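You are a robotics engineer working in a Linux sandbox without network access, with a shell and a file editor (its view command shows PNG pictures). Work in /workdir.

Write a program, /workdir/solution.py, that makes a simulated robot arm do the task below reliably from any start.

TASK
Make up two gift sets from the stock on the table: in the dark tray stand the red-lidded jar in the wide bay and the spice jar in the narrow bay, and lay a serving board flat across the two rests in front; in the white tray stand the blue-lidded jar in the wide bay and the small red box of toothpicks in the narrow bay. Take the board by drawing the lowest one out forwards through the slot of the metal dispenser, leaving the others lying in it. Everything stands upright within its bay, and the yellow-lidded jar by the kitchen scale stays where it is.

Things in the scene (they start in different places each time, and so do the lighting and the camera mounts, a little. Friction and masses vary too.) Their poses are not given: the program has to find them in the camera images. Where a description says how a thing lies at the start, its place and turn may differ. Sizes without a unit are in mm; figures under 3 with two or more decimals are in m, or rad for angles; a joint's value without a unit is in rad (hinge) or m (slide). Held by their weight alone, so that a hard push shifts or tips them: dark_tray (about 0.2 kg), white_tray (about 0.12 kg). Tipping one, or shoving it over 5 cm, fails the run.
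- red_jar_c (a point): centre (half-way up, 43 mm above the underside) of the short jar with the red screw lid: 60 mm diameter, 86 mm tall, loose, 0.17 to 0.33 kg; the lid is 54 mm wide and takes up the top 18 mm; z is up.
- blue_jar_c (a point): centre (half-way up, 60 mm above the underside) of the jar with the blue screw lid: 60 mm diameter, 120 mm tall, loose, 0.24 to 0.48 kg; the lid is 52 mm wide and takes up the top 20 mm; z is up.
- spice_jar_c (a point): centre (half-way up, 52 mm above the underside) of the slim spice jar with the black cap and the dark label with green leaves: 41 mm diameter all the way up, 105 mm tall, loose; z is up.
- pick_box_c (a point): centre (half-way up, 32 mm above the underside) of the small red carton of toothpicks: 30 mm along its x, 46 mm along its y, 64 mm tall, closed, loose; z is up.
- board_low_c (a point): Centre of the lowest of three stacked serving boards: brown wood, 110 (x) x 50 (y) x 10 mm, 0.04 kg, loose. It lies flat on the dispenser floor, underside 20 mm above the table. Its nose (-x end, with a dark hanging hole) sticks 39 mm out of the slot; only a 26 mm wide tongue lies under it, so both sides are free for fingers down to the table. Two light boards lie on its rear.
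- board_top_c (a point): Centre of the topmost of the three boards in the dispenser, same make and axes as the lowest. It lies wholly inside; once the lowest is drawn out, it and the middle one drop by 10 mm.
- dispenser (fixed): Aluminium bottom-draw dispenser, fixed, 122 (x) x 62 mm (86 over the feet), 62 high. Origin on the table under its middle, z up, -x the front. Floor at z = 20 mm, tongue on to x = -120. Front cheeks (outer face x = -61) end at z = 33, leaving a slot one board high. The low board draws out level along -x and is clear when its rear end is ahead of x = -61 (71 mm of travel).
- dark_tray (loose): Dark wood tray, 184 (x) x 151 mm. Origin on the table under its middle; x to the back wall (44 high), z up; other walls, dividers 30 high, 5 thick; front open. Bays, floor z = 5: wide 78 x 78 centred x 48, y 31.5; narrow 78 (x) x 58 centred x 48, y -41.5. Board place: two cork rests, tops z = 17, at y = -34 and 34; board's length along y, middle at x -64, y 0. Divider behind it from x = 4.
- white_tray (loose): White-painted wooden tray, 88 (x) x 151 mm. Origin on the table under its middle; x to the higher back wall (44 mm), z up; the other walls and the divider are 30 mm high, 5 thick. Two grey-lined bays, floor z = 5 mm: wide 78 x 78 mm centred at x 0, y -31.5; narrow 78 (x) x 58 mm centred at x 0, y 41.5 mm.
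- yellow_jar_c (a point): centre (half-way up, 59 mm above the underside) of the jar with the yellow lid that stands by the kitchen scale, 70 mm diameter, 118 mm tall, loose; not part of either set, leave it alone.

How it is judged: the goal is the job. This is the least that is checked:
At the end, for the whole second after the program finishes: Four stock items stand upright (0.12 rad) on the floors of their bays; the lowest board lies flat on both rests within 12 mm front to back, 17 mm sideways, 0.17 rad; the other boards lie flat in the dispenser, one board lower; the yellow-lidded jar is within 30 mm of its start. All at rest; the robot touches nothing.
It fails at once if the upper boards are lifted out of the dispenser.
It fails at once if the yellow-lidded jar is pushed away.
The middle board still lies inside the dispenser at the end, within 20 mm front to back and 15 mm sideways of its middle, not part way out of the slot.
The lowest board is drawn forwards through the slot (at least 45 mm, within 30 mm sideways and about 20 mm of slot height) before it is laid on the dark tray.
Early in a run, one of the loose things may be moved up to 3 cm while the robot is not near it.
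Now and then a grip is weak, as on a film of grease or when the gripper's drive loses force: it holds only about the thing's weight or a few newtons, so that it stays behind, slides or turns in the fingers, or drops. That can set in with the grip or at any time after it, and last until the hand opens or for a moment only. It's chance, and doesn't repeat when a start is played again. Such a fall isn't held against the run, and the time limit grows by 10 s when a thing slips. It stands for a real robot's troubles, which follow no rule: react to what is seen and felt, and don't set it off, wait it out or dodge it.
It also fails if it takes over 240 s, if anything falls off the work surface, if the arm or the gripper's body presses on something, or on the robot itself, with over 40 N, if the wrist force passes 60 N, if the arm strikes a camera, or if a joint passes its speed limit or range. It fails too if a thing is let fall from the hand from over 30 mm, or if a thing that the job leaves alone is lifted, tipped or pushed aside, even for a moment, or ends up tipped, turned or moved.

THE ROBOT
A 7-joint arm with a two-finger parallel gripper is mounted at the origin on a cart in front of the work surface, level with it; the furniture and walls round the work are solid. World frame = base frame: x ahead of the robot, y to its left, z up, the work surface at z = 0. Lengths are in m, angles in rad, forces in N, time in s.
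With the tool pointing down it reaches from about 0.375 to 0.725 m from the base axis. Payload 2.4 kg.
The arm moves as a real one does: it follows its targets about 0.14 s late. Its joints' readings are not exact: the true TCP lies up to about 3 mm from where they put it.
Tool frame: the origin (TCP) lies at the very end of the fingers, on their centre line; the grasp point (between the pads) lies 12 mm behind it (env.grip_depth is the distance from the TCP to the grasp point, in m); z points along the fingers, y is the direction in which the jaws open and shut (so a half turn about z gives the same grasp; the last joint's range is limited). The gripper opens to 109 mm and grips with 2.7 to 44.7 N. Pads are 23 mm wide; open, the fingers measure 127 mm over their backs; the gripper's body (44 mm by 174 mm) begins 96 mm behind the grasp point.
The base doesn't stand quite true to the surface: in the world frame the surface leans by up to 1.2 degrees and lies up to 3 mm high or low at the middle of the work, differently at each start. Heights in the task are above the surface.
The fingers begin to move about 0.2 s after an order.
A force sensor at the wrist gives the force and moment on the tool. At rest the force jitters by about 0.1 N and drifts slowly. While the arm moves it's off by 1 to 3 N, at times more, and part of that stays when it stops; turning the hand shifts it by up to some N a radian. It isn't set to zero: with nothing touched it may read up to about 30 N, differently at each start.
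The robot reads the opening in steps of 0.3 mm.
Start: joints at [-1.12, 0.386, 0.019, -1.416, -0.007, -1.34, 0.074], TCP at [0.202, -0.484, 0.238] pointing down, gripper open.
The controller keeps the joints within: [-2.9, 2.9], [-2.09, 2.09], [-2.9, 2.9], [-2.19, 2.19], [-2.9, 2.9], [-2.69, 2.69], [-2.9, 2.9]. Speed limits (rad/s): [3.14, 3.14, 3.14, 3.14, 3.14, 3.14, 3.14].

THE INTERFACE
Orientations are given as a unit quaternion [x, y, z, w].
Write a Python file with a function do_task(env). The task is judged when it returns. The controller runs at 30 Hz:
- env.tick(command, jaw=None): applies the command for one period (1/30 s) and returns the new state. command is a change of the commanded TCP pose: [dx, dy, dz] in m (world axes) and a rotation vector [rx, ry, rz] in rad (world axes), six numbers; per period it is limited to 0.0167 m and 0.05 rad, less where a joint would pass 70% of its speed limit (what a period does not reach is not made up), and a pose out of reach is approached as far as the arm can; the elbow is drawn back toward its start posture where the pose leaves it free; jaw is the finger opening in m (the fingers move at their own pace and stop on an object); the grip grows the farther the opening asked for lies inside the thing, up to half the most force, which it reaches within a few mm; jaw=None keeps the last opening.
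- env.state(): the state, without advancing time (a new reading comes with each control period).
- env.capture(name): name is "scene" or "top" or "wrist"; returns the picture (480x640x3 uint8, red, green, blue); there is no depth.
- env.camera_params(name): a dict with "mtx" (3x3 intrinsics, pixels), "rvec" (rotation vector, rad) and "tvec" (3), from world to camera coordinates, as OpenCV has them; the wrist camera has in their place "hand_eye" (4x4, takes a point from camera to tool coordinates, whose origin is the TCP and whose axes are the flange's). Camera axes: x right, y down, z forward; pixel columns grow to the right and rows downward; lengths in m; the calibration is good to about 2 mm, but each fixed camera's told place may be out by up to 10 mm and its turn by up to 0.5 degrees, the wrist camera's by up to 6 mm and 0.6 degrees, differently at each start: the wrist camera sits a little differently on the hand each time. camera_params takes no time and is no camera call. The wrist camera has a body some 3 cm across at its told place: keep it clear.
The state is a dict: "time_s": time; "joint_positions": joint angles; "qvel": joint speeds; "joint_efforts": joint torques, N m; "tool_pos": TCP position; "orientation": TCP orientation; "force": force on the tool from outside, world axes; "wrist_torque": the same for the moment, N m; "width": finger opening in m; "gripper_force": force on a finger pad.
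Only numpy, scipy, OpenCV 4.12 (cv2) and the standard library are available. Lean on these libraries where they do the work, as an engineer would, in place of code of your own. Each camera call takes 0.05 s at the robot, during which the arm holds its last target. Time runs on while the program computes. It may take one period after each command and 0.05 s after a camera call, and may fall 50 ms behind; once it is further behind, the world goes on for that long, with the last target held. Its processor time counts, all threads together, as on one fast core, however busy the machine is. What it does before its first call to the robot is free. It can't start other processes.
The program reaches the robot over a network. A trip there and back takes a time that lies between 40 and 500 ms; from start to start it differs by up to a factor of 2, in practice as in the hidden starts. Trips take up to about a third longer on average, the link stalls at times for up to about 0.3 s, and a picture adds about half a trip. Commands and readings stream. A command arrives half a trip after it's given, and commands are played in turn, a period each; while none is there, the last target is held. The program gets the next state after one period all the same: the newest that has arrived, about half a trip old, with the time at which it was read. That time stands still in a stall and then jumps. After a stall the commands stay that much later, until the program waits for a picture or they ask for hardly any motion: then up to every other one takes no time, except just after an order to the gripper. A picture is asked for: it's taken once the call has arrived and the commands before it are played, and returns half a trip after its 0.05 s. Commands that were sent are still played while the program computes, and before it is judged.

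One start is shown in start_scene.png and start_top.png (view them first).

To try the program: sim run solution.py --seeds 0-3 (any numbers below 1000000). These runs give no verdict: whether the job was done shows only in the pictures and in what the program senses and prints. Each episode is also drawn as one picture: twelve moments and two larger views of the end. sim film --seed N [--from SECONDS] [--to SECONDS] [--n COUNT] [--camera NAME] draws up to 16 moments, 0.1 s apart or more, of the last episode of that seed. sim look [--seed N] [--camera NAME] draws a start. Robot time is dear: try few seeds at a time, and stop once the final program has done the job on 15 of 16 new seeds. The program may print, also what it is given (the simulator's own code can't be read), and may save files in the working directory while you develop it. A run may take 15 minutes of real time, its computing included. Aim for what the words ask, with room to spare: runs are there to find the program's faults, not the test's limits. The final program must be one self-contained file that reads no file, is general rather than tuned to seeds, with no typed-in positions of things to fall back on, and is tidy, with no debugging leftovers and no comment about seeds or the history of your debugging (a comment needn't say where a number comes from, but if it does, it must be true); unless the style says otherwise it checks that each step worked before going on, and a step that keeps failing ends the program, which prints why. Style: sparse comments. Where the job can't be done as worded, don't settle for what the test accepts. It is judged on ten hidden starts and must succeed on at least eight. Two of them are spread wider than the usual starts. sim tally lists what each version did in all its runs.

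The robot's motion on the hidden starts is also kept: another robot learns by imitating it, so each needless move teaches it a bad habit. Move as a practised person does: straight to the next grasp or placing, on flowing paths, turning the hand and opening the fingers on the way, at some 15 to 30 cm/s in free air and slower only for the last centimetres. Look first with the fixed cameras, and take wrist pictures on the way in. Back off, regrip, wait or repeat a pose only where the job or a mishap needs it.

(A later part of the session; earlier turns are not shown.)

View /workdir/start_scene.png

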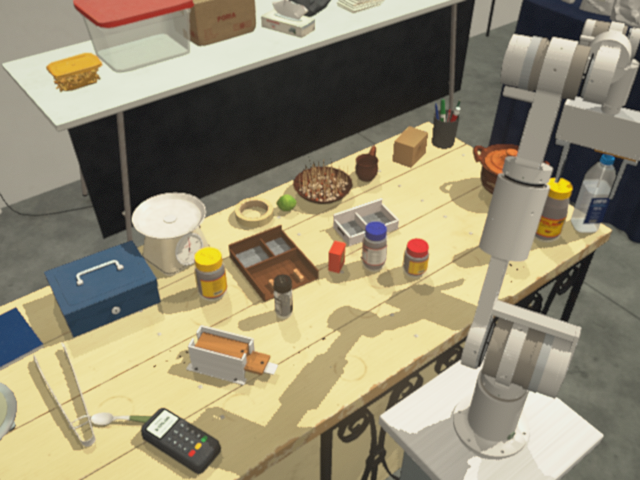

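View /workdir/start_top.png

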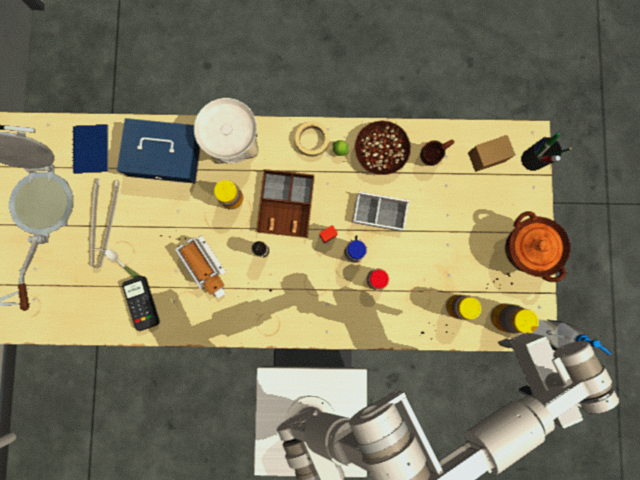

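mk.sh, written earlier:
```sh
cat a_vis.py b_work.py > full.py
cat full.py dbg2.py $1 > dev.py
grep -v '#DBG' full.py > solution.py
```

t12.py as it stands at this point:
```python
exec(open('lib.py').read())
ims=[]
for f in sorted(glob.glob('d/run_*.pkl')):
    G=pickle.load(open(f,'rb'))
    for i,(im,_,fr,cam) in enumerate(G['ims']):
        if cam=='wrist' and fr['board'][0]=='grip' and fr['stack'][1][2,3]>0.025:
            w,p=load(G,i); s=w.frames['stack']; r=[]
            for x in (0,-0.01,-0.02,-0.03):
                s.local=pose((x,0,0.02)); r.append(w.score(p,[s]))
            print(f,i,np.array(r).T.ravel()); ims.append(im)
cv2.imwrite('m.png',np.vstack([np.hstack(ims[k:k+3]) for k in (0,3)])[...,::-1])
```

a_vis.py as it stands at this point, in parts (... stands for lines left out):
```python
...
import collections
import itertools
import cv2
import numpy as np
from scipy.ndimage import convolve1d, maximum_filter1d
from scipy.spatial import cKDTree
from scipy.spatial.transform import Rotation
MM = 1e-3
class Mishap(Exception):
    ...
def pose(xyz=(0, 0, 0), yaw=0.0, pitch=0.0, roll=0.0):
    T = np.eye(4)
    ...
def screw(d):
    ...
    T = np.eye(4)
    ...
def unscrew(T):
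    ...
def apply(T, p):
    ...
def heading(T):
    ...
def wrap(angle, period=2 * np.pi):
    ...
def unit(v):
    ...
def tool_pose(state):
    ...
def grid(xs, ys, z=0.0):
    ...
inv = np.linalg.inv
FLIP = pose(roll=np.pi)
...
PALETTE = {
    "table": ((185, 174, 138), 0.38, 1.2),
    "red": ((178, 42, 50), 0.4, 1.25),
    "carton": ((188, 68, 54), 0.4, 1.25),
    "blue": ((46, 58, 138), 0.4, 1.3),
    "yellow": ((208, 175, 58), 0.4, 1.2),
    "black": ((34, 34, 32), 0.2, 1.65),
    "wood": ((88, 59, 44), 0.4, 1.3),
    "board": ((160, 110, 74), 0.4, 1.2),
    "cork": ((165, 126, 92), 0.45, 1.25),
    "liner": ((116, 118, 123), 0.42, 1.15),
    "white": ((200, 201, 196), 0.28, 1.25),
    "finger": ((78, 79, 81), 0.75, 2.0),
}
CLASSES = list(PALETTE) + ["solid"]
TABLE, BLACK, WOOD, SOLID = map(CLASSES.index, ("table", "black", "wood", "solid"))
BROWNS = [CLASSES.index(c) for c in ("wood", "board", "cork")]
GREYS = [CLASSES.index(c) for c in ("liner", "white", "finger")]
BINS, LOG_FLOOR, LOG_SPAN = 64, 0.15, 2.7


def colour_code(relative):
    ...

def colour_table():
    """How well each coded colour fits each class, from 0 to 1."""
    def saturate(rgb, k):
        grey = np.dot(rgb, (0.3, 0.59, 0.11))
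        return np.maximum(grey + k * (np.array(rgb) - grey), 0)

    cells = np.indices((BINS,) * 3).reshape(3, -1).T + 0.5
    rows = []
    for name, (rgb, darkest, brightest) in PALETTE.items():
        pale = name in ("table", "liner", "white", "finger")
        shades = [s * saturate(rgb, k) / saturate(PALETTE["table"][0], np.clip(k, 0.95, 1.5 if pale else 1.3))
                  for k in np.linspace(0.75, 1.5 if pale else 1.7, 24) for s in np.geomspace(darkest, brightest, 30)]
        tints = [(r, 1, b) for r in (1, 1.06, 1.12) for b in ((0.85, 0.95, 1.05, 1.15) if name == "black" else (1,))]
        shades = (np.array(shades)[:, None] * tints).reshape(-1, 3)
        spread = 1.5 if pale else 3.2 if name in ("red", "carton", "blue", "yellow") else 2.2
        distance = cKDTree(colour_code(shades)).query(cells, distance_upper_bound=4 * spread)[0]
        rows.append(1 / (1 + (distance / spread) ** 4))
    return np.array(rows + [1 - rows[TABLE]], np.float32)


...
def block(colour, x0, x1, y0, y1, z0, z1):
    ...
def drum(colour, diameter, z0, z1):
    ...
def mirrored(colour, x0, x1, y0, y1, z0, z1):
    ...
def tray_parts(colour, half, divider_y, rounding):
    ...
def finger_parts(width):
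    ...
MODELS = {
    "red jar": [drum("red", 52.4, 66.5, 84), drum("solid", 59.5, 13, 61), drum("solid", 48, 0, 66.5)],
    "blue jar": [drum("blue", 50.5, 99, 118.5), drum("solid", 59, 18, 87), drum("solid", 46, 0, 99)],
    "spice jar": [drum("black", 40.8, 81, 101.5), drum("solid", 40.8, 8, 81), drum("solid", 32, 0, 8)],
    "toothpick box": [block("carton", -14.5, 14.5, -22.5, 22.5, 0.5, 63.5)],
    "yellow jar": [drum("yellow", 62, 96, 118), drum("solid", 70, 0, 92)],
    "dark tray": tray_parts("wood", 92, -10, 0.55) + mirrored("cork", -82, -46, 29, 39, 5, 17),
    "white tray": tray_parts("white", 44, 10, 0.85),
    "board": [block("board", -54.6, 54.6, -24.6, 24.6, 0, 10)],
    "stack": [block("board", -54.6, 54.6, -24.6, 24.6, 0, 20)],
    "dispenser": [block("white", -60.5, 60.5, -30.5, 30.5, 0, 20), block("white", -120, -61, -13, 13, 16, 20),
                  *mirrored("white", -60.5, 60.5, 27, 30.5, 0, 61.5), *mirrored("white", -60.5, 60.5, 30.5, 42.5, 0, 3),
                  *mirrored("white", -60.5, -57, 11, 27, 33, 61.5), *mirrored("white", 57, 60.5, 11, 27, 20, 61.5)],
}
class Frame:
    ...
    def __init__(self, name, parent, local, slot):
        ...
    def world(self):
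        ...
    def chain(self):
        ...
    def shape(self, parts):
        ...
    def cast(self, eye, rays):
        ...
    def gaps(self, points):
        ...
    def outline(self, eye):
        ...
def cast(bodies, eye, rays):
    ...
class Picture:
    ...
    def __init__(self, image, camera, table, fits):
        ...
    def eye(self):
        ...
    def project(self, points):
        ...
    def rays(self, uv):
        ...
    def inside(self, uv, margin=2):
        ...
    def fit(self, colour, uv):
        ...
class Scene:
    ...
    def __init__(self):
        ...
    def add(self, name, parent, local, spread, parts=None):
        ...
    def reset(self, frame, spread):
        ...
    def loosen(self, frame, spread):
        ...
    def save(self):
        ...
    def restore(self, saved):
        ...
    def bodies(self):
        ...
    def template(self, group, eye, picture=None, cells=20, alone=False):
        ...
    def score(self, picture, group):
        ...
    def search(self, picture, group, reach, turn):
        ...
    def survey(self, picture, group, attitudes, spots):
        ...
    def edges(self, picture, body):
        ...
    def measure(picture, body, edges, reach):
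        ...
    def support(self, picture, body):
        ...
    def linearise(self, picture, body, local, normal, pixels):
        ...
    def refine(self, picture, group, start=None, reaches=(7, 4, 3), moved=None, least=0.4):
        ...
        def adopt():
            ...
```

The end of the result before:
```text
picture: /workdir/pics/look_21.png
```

```bash
cd /workdir; echo 'ATTEMPTS=2' > h1.py; sh mk.sh h1.py; sim run dev.py --seeds 103 > o.txt; cat o.txt | cut -c1-170
```

```text
seed 103: ran (41.77 s, 2.98 s of it while the program computed)
  peaks (forces smoothed over 0.04 s; joint_speed as a share of its limit): {'wrist_N': 7.92, 'joint_speed': 0.38}
  printed:
       0.0 find dark tray 0.89 0.72 [ 0.6  -0.26] 0.14
       0.0 find white tray 0.88 0.82 [0.69 0.01] 0.06
       0.0 find dispenser 0.80 0.79 [0.61 0.31] 0.55
       0.0 find red jar 0.89 0.68 [ 0.45 -0.3 ] 0.00
       0.0 find blue jar 0.90 0.80 [ 0.38 -0.17] -0.00
       0.0 find spice jar 0.80 0.74 [0.43 0.05] 0.00
       0.0 find toothpick box 0.83 0.59 [0.54 0.08] 0.86
       0.0 find yellow jar 0 0.86 0.62 [ 0.33 -0.4 ] 0.01
       0.0 find yellow jar 1 0.78 0.41 [0.69 0.2 ] 0.01
       0.0 find yellow jar 2 0.88 0.22 [ 0.3  -0.57] 0.00
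       0.0 find yellow jar 3 0.33 -0.06 [0.55 0.26] 0.00
       0.0 142 bare spots
       3.0    track blue jar 0.77 jump [  0. -14.]
       3.0       moved False agree 0.88 at [ 380.66 -184.25   -0.07] 0.011
       3.0    track red jar 0.54 jump [-4.67 -4.67]
       3.0       moved False agree 0.57 at [ 448.68 -321.8    -0.55] 0.024
       5.6 grip red jar width 58.8 force 22.4 q [ 0.45 -0.32  0.04  0.13  0.    0.  ]
       7.1    held red jar fit [ 1.9   0.09  4.14 -1.73 13.15  0.01] agree 0.68 score 0.91 sup 0.00
       7.1    track dark tray 0.85 jump [-2.33 -2.33]
       7.1       moved False agree 0.99 at [ 599.21 -282.59    0.75] 0.135
       8.8 place red jar q [ 0.64 -0.25  0.05  0.14 -0.01  0.  ]
      11.3    track toothpick box 0.68 jump [14. 14.]
      11.3       moved True agree 0.99 at [555.86  80.41   0.11] 0.847
      13.7 grip toothpick box width 29.8 force 22.3 q [0.56 0.08 0.04 5.56 0.   0.  ]
      15.2    held toothpick box fit [  0.46   0.19  -5.84  -1.66 -18.72  -0.91] agree 1.00 score 0.89 sup 0.00
      15.2    track white tray 0.84 jump [-4.67 -9.33]
      15.2       moved False agree 0.99 at [683.49  -8.3    0.25] 0.050
      17.0 place toothpick box q [0.68 0.03 0.05 0.05 0.02 0.  ]
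      19.1    track spice jar 0.83 jump [ 2.33 -2.33]
      19.1       moved False agree 0.82 at [424.21  33.45   0.03] 0.010
      21.8 grip spice jar width 40.4 force 22.3 q [0.42 0.03 0.06 0.13 0.   0.  ]
      24.2    held spice jar fit [ 2.3  -0.11  3.15 -3.54 -1.37  0.  ] agree 0.64 score 0.93 sup 0.00
      24.2    track dark tray 0.90 jump [0. 0.]
      24.2       moved False agree 0.96 at [ 599.51 -281.85    0.81] 0.138
      24.2    confirm red jar wrist 0.84 0.74
      24.2    in_place red jar [ 1.02 -0.48  0.22] tilt 0.007 yaw -0.110
      26.2 place spice jar q [ 0.65 -0.32  0.07  0.14  0.    0.  ]
      28.6    track blue jar 0.42 jump [-4.67  0.  ]
    Trouble with the blue jar: it is not where it was
      32.0    track yellow jar 0 0.80 jump [-4.67 -7.  ]
      32.0       moved False agree 0.56 at [ 330.61 -422.23   -0.06] 0.016
      34.7    locate blue jar True 0.87 sup 0.95 mid [ 380.37 -185.16   59.29] axis [0. 0. 1.]
      34.7    locate blue jar True 0.90 sup 1.00 mid [ 380.43 -185.     59.34] axis [-0. -0.  1.]
    Trouble with the blue jar: it is nowhere to be seen
    Stopped: the blue jar is not in place after 2 tries
    dump 94059
seed 103 drawn, picture: /workdir/pics/film_28_103.png
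1 run
```

```bash
cd /workdir; cat > t13.py <<'E'
exec(open('lib.py').read())
G=pickle.load(open('d/run_94059.pkl','rb'));out=[];out2=[]
print(len(G['ims']))
for i in (1,7,8,9):
    w,p=load(G,i); b=w.frames['blue jar']
    uv=p.project(apply(b.world,grid(np.linspace(-.02,.02,4),np.linspace(-.02,.02,3),0.1185)))
    u,v=np.clip(uv.astype(int),0,(639,479)).T
    print(i,w.score(p,[b]),p.smooth[v,u].astype(int).tolist(),p.fit(3,uv))
    s=p.smooth.reshape(-1,3);print(np.percentile(s,[50,75,90],axis=0))
    out.append(p.image[...,::-1]);out2.append(cv2.cvtColor((w.fits[3][p.code]*255).astype(np.uint8),8))
cv2.imwrite('m.png',np.vstack([np.hstack(out),np.hstack(out2)]))
E
python3 t13.py
```

View /workdir/m.png

```text
12
1 (np.float64(0.8497513988344256), np.float64(0.6976744186046512)) [[56, 58, 57], [64, 66, 66], [52, 66, 165], [22, 28, 55], [63, 64, 65], [50, 63, 162], [52, 64, 163], [51, 61, 150], [220, 213, 167], [42, 51, 126], [39, 48, 115], [199, 189, 150]] [0.02 0.01 1.   0.98 0.01 1.   1.   1.   0.   1.   1.   0.  ]
[[192.06 181.21 142.96]
 [219.9  213.04 167.14]
 [222.31 216.13 171.86]]
7 (np.float64(0.38523627719403347), np.float64(1.0)) [[127, 122, 99], [51, 53, 85], [47, 48, 74], [91, 88, 89], [54, 56, 92], [53, 55, 95], [51, 52, 75], [54, 54, 73], [203, 195, 154], [62, 63, 92], [62, 61, 77], [139, 136, 120]] [0.   0.89 0.33 0.01 0.62 0.62 0.17 0.17 0.   0.17 0.05 0.  ]
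[[177.47 169.22 133.26]
 [200.98 191.59 150.56]
 [203.52 195.03 154.09]]
8 (np.float64(0.23356201571246604), np.float64(1.0)) [[128, 123, 99], [52, 53, 74], [50, 51, 74], [99, 95, 95], [59, 60, 93], [55, 55, 78], [53, 54, 78], [55, 55, 75], [206, 197, 155], [65, 64, 78], [65, 64, 80], [181, 175, 144]] [0.   0.1  0.17 0.01 0.34 0.14 0.17 0.11 0.   0.03 0.04 0.  ]
[[180.13 171.89 135.42]
 [203.68 194.27 152.7 ]
 [206.06 197.54 156.09]]
9 (np.float64(0.317305933741579), np.float64(1.0)) [[133, 128, 103], [64, 65, 96], [63, 64, 97], [103, 100, 98], [69, 69, 102], [67, 67, 102], [67, 68, 103], [64, 64, 81], [208, 199, 156], [72, 72, 99], [75, 79, 138], [165, 159, 134]] [0.   0.17 0.11 0.01 0.12 0.15 0.29 0.04 0.   0.07 0.78 0.  ]
[[181.59 172.78 136.34]
 [207.2  197.5  155.23]
 [209.81 201.33 159.48]]
```

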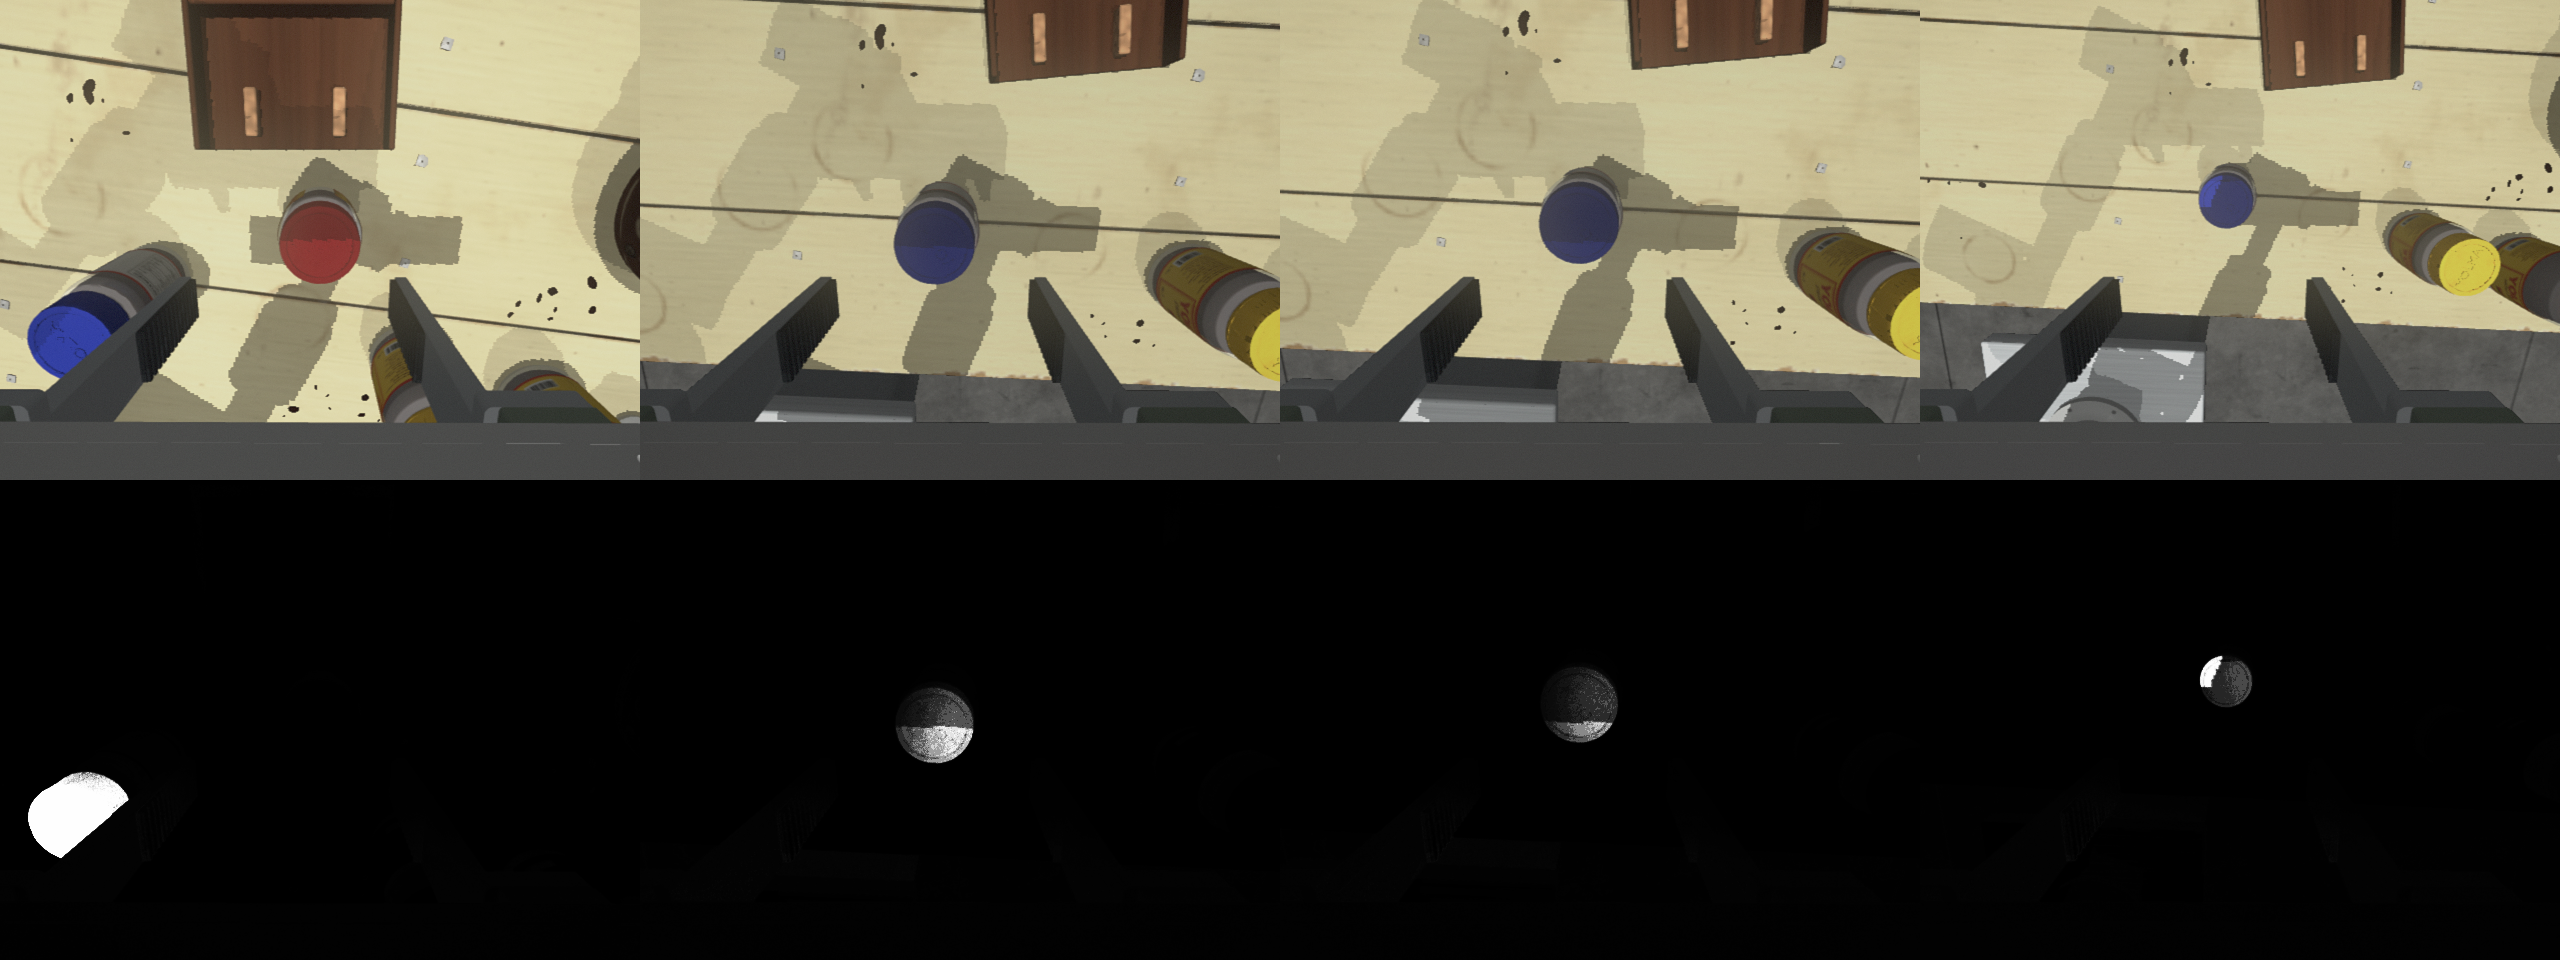

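```bash
cd /workdir; cat > t14.py <<'E'
exec(open('lib.py').read())
rows=collections.defaultdict(list)
for f in sorted(glob.glob('d/run_*.pkl')):
    G=pickle.load(open(f,'rb'))
    for i in range(len(G['ims'])):
        w,p=load(G,i)
        for b in w.bodies():
            if b.name in('hand','stack') or 'yellow' in b.name: continue
            pts,col,wt,share=w.template([b],p.eye,p)
            if share<0.5: continue
            k=(col==b.colour[0])&(wt>0); uv=p.project(pts[k]);u,v=(uv+.5).astype(int).T
            rows[b.name].append((p.fit(col,p.project(pts))@wt,p.fit(b.colour[0],uv).mean(),f[6:-4],i,p.camera.name,np.median(p.smooth[v,u],axis=0),b.parent.name))
for n,r in rows.items():
    r.sort(key=lambda x:x[0]);print(n,len(r),np.percentile([x[0] for x in r],[5,10,25,50]))
    for x in r[:9]:print('   %.2f %.2f'%x[:2],*x[2:])
E
python3 t14.py
```

```text
dark tray 140 [0.62 0.78 0.85 0.89]
   0.36 0.64 16687 1 wrist [96.96 65.32 48.4 ] table
   0.45 0.46 64591 13 top [78.61 51.18 29.58] table
   0.45 0.45 8273 15 top [46.18 31.5  18.97] table
   0.58 0.68 589 15 wrist [107.59  68.34  48.14] table
   0.58 0.54 63223 14 top [77.88 49.41 27.21] table
   0.61 0.65 75852 14 top [67.07 41.73 22.84] table
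   0.62 0.69 61495 4 wrist [78.38 53.55 37.62] table
   0.62 0.61 95265 13 top [45.19 25.98 14.76] table
   0.66 0.74 589 16 wrist [88.22 58.16 42.59] table
white tray 94 [0.72 0.73 0.79 0.84]
   0.62 0.76 61495 4 wrist [60.42 58.33 55.47] table
   0.64 0.81 51818 7 wrist [106.05  97.3   93.37] table
   0.70 0.77 589 0 top [134.12 134.28 109.63] table
   0.70 0.72 64591 6 wrist [100.08  95.48  88.02] table
   0.71 0.78 16687 0 top [107.48 102.66  92.22] table
   0.72 0.86 61495 1 wrist [77.34 74.13 72.72] table
   0.72 0.90 75852 3 wrist [107.23 100.95  92.82] table
   0.72 0.90 86690 7 wrist [108.88 108.15 107.76] table
   0.73 0.72 64591 4 wrist [99.13 94.22 84.69] table
red jar 134 [0.64 0.72 0.81 0.89]
   0.30 0.15 98869 20 top [173.57 146.78 135.51] table
   0.41 0.26 98869 24 top [168.97 130.25 117.24] table
   0.47 0.34 51818 13 top [195.46 124.85 117.12] table
   0.47 0.36 45656 13 top [189.27 124.1  113.42] table
   0.51 0.49 94059 1 wrist [133.77  57.48  53.16] table
   0.60 0.99 61495 5 wrist [131.03  33.6   39.35] grip
   0.61 0.93 95265 11 wrist [230.2   58.71  68.7 ] table
   0.65 0.90 95265 12 wrist [210.35  51.23  59.62] table
   0.69 0.71 75852 3 wrist [172.41  58.87  59.77] table
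blue jar 90 [0.37 0.62 0.86 0.91]
   0.10 0.00 589 8 wrist [113.11 101.35  77.77] table
   0.22 0.14 94059 11 wrist [64.64 64.81 95.53] table
   0.23 0.16 94059 8 wrist [57.57 58.34 79.06] table
   0.32 0.28 94059 9 wrist [ 68.19  69.08 103.18] table
   0.37 0.33 94059 10 wrist [57.26 58.49 91.98] table
   0.38 0.15 589 3 wrist [45.01 49.8  49.88] table
   0.39 0.34 94059 7 wrist [54.   55.62 79.81] table
   0.53 0.57 75852 3 wrist [ 58.58  63.76 134.87] table
   0.58 0.67 75852 2 wrist [ 67.67  71.36 141.44] table
spice jar 128 [0.59 0.7  0.76 0.83]
   -0.05 0.37 63223 3 wrist [165.72 156.56 123.61] table
   0.19 0.09 589 21 wrist [63.64 41.15 30.53] table
   0.29 0.10 98869 16 top [176.97 176.97 171.35] table
   0.32 0.12 63223 14 top [165.56 163.18 151.81] table
   0.41 0.27 64591 13 top [118.02 108.29  92.22] table
   0.55 0.92 95265 13 top [26.33 23.07 20.7 ] table
   0.58 0.93 61495 9 wrist [28.98 26.95 25.22] grip
   0.60 0.63 16687 5 wrist [67.5  63.01 52.86] table
   0.61 0.80 589 15 wrist [50.05 45.59 41.31] table
toothpick box 113 [0.65 0.72 0.79 0.86]
   0.47 0.49 16687 1 wrist [92.17 56.68 44.2 ] table
   0.48 0.64 51818 8 wrist [94.82 48.99 40.  ] table
   0.49 0.69 589 2 wrist [89.2  33.58 27.02] grip
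   0.63 0.63 61495 4 wrist [63.97 33.49 27.82] table
   0.64 0.65 94059 3 wrist [107.31  58.64  46.25] table
   0.64 0.88 64591 2 wrist [118.32  43.87  34.57] grip
   0.65 0.65 63223 6 wrist [70.82 45.81 35.48] table
   0.68 0.68 77184 3 wrist [181.39  72.26  58.95] table
   0.69 0.79 7918 6 wrist [106.54  70.65  51.47] table
dispenser 21 [0.57 0.59 0.63 0.69]
   0.57 0.74 589 33 top [158.46 151.72 144.72] table
   0.57 0.82 75852 2 wrist [87.61 87.02 84.73] table
   0.59 0.80 51818 13 top [101.95 100.62  95.31] table
   0.62 0.81 16687 7 wrist [74.8  70.39 64.63] table
   0.63 0.79 95265 13 top [140.22 139.02 133.4 ] table
   0.63 0.79 16687 5 wrist [128.56 104.5   87.81] table
   0.64 0.84 75852 3 wrist [87.81 84.6  82.11] table
   0.64 0.92 75852 9 wrist [83.1  82.85 82.16] table
   0.67 0.87 63223 2 wrist [91.39 92.65 93.16] table
board 71 [0.49 0.67 0.79 0.89]
   0.10 0.16 86690 15 top [212.08 217.03 214.63] table
   0.32 0.84 64591 13 top [91.46 51.53 24.05] table
   0.36 0.91 589 33 top [105.06  59.64  26.52] table
   0.47 0.62 95265 13 top [73.37 42.7  20.12] table
   0.51 0.95 98869 22 wrist [124.52  88.9   61.38] grip
   0.52 0.62 8273 15 top [91.25 51.85 29.28] table
   0.56 0.99 98869 18 wrist [126.29  90.5   62.76] grip
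   0.67 0.74 98869 24 top [93.16 65.62 41.5 ] table
   0.68 0.94 16687 13 top [154.46  91.72  41.18] table
```

```bash
cd /workdir; python3 - <<'E'
def sub(f,pairs):
    s=open(f).read()
    for a,b in pairs:
        assert s.count(a)==1,a
        s=s.replace(a,b)
    open(f,'w').write(s)
sub('a_vis.py',[('''CLASSES = list(PALETTE)''','''# The most white that a glossy face adds, as a share of the table top's brightness.
GLARE = {"red": 0.32, "blue": 0.32, "yellow": 0.2, "carton": 0.16, "black": 0.12}
CLASSES = list(PALETTE)'''),
('''    cells = np.indices((BINS,) * 3).reshape(3, -1).T + 0.5
''','''    def nearness(shades, spread):
        codes = np.unique(np.round(colour_code(shades.reshape(-1, 3)) * 2), axis=0) / 2
        return 1 / (1 + (cKDTree(codes).query(cells, distance_upper_bound=4 * spread)[0] / spread) ** 4)

    cells = np.indices((BINS,) * 3).reshape(3, -1).T + 0.5
    white = PALETTE["table"][0][1] / np.array(PALETTE["table"][0])
'''),
('''        shades = (np.array(shades)[:, None] * tints).reshape(-1, 3)
        spread = 1.5 if pale else 3.2 if name in ("red", "carton", "blue", "yellow") else 2.2
        distance = cKDTree(colour_code(shades)).query(cells, distance_upper_bound=4 * spread)[0]
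        rows.append(1 / (1 + (distance / spread) ** 4))
''','''        shades = np.array(shades)[:, None]
        spread = 1.5 if pale else 3.2 if name in ("red", "carton", "blue", "yellow") else 2.2
        row = nearness(shades * tints, spread)
        if name in GLARE:
            glaring = shades * tints[:2] + np.linspace(0, GLARE[name], 12)[:, None, None, None] * white
            row = np.maximum(row, nearness(glaring, 1.8))
        rows.append(row)
''')])
s=open('a_vis.py').read().replace('shades * tints[:2] + np.linspace(0, GLARE[name], 12)[:, None, None, None] * white','shades + np.linspace(0, GLARE[name], 12)[:, None] * white').replace('''            glaring = shades + np.linspace(0, GLARE[name], 12)[:, None] * white
            row = np.maximum(row, nearness(glaring, 1.8))''','''            row = np.maximum(row, nearness(shades + np.linspace(0, GLARE[name], 12)[:, None] * white, 1.8))''')
open('a_vis.py','w').write(s)
E
sh mk.sh; python3 t14.py; python3 t13.py
```

View /workdir/m.png

```text
dark tray 140 [0.62 0.79 0.85 0.89]
   0.36 0.65 16687 1 wrist [96.96 65.32 48.4 ] table
   0.44 0.46 64591 13 top [78.61 51.18 29.58] table
   0.46 0.47 8273 15 top [46.18 31.5  18.97] table
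   0.57 0.69 589 15 wrist [107.59  68.34  48.14] table
   0.58 0.54 63223 14 top [77.88 49.41 27.21] table
   0.61 0.61 95265 13 top [45.19 25.98 14.76] table
   0.62 0.66 75852 14 top [67.07 41.73 22.84] table
   0.62 0.70 61495 4 wrist [78.38 53.55 37.62] table
   0.65 0.75 589 16 wrist [88.22 58.16 42.59] table
white tray 94 [0.7  0.72 0.77 0.82]
   0.61 0.76 61495 4 wrist [60.42 58.33 55.47] table
   0.62 0.81 51818 7 wrist [106.05  97.3   93.37] table
   0.69 0.76 589 0 top [134.12 134.28 109.63] table
   0.69 0.72 64591 6 wrist [100.08  95.48  88.02] table
   0.69 0.88 75852 3 wrist [107.23 100.95  92.82] table
   0.70 0.79 16687 0 top [107.48 102.66  92.22] table
   0.71 0.89 86690 7 wrist [108.88 108.15 107.76] table
   0.71 0.86 61495 1 wrist [77.34 74.13 72.72] table
   0.71 0.81 63223 8 wrist [85.44 84.24 81.05] table
red jar 134 [0.64 0.73 0.82 0.9 ]
   0.34 0.21 98869 20 top [173.57 146.78 135.51] table
   0.45 0.31 98869 24 top [168.97 130.25 117.24] table
   0.50 0.39 51818 13 top [195.46 124.85 117.12] table
   0.52 0.43 45656 13 top [189.27 124.1  113.42] table
   0.58 0.99 61495 5 wrist [131.03  33.6   39.35] grip
   0.61 0.93 95265 11 wrist [230.2   58.71  68.7 ] table
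   0.62 0.63 94059 1 wrist [133.77  57.48  53.16] table
   0.65 0.91 95265 12 wrist [210.35  51.23  59.62] table
   0.70 0.91 64591 11 wrist [226.83  57.76  66.65] table
blue jar 90 [0.62 0.75 0.87 0.91]
   0.10 0.00 589 8 wrist [113.11 101.35  77.77] table
   0.38 0.16 589 3 wrist [45.01 49.8  49.88] table
   0.59 0.67 75852 3 wrist [ 58.58  63.76 134.87] table
   0.59 0.59 94059 8 wrist [57.57 58.34 79.06] table
   0.60 0.59 94059 11 wrist [64.64 64.81 95.53] table
   0.63 0.74 75852 2 wrist [ 67.67  71.36 141.44] table
   0.68 0.70 94059 10 wrist [57.26 58.49 91.98] table
   0.69 0.71 94059 7 wrist [54.   55.62 79.81] table
   0.72 0.83 61495 4 wrist [25.74 31.75 76.88] table
spice jar 128 [0.6  0.72 0.78 0.83]
   -0.05 0.38 63223 3 wrist [165.72 156.56 123.61] table
   0.24 0.14 589 21 wrist [63.64 41.15 30.53] table
   0.34 0.14 63223 14 top [165.56 163.18 151.81] table
   0.37 0.20 98869 16 top [176.97 176.97 171.35] table
   0.43 0.29 64591 13 top [118.02 108.29  92.22] table
   0.55 0.93 95265 13 top [26.33 23.07 20.7 ] table
   0.59 0.94 61495 9 wrist [28.98 26.95 25.22] grip
   0.62 0.81 589 15 wrist [50.05 45.59 41.31] table
   0.66 0.97 86690 8 wrist [35.57 33.85 29.73] grip
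toothpick box 113 [0.7  0.74 0.8  0.89]
   0.49 0.65 51818 8 wrist [94.82 48.99 40.  ] table
   0.50 0.71 589 2 wrist [89.2  33.58 27.02] grip
   0.63 0.88 64591 2 wrist [118.32  43.87  34.57] grip
   0.64 0.64 61495 4 wrist [63.97 33.49 27.82] table
   0.64 0.69 16687 1 wrist [92.17 56.68 44.2 ] table
   0.66 0.66 63223 6 wrist [70.82 45.81 35.48] table
   0.72 0.83 7918 6 wrist [106.54  70.65  51.47] table
   0.72 0.72 63223 10 wrist [83.6  67.98 48.66] table
   0.73 0.73 94059 3 wrist [107.31  58.64  46.25] table
dispenser 21 [0.56 0.59 0.62 0.68]
   0.56 0.74 589 33 top [158.46 151.72 144.72] table
   0.56 0.82 75852 2 wrist [87.61 87.02 84.73] table
   0.59 0.80 51818 13 top [101.95 100.62  95.31] table
   0.61 0.82 16687 7 wrist [74.8  70.39 64.63] table
   0.61 0.79 95265 13 top [140.22 139.02 133.4 ] table
   0.62 0.83 75852 3 wrist [87.81 84.6  82.11] table
   0.63 0.79 16687 5 wrist [128.56 104.5   87.81] table
   0.64 0.93 75852 9 wrist [83.1  82.85 82.16] table
   0.67 0.88 63223 2 wrist [91.39 92.65 93.16] table
board 71 [0.49 0.66 0.78 0.88]
   0.10 0.16 86690 15 top [212.08 217.03 214.63] table
   0.31 0.84 64591 13 top [91.46 51.53 24.05] table
   0.35 0.91 589 33 top [105.06  59.64  26.52] table
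   0.48 0.63 95265 13 top [73.37 42.7  20.12] table
   0.50 0.95 98869 22 wrist [124.52  88.9   61.38] grip
   0.52 0.63 8273 15 top [91.25 51.85 29.28] table
   0.56 0.99 98869 18 wrist [126.29  90.5   62.76] grip
   0.66 0.74 98869 24 top [93.16 65.62 41.5 ] table
   0.67 0.94 16687 13 top [154.46  91.72  41.18] table
12
1 (np.float64(0.8512475073218841), np.float64(0.6976744186046512)) [[56, 58, 57], [64, 66, 66], [52, 66, 165], [22, 28, 55], [63, 64, 65], [50, 63, 162], [52, 64, 163], [51, 61, 150], [220, 213, 167], [42, 51, 126], [39, 48, 115], [199, 189, 150]] [0.02 0.01 1.   0.98 0.01 1.   1.   1.   0.   1.   1.   0.  ]
[[192.06 181.21 142.96]
 [219.9  213.04 167.14]
 [222.31 216.13 171.86]]
7 (np.float64(0.694780920162473), np.float64(1.0)) [[127, 122, 99], [51, 53, 85], [47, 48, 74], [91, 88, 89], [54, 56, 92], [53, 55, 95], [51, 52, 75], [54, 54, 73], [203, 195, 154], [62, 63, 92], [62, 61, 77], [139, 136, 120]] [0.   0.9  0.91 0.01 0.91 0.91 0.82 0.82 0.   0.98 0.21 0.  ]
[[177.47 169.22 133.26]
 [200.98 191.59 150.56]
 [203.52 195.03 154.09]]
8 (np.float64(0.5948833531641986), np.float64(1.0)) [[128, 123, 99], [52, 53, 74], [50, 51, 74], [99, 95, 95], [59, 60, 93], [55, 55, 78], [53, 54, 78], [55, 55, 75], [206, 197, 155], [65, 64, 78], [65, 64, 80], [181, 175, 144]] [0.   0.34 0.82 0.01 0.98 0.87 0.82 0.46 0.   0.12 0.2  0.  ]
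[[180.13 171.89 135.42]
 [203.68 194.27 152.7 ]
 [206.06 197.54 156.09]]
9 (np.float64(0.7549670898706746), np.float64(1.0)) [[133, 128, 103], [64, 65, 96], [63, 64, 97], [103, 100, 98], [69, 69, 102], [67, 67, 102], [67, 68, 103], [64, 64, 81], [208, 199, 156], [72, 72, 99], [75, 79, 138], [165, 159, 134]] [0.   0.98 0.95 0.01 0.72 0.98 0.98 0.2  0.   0.67 0.87 0.  ]
[[181.59 172.78 136.34]
 [207.2  197.5  155.23]
 [209.81 201.33 159.48]]
```

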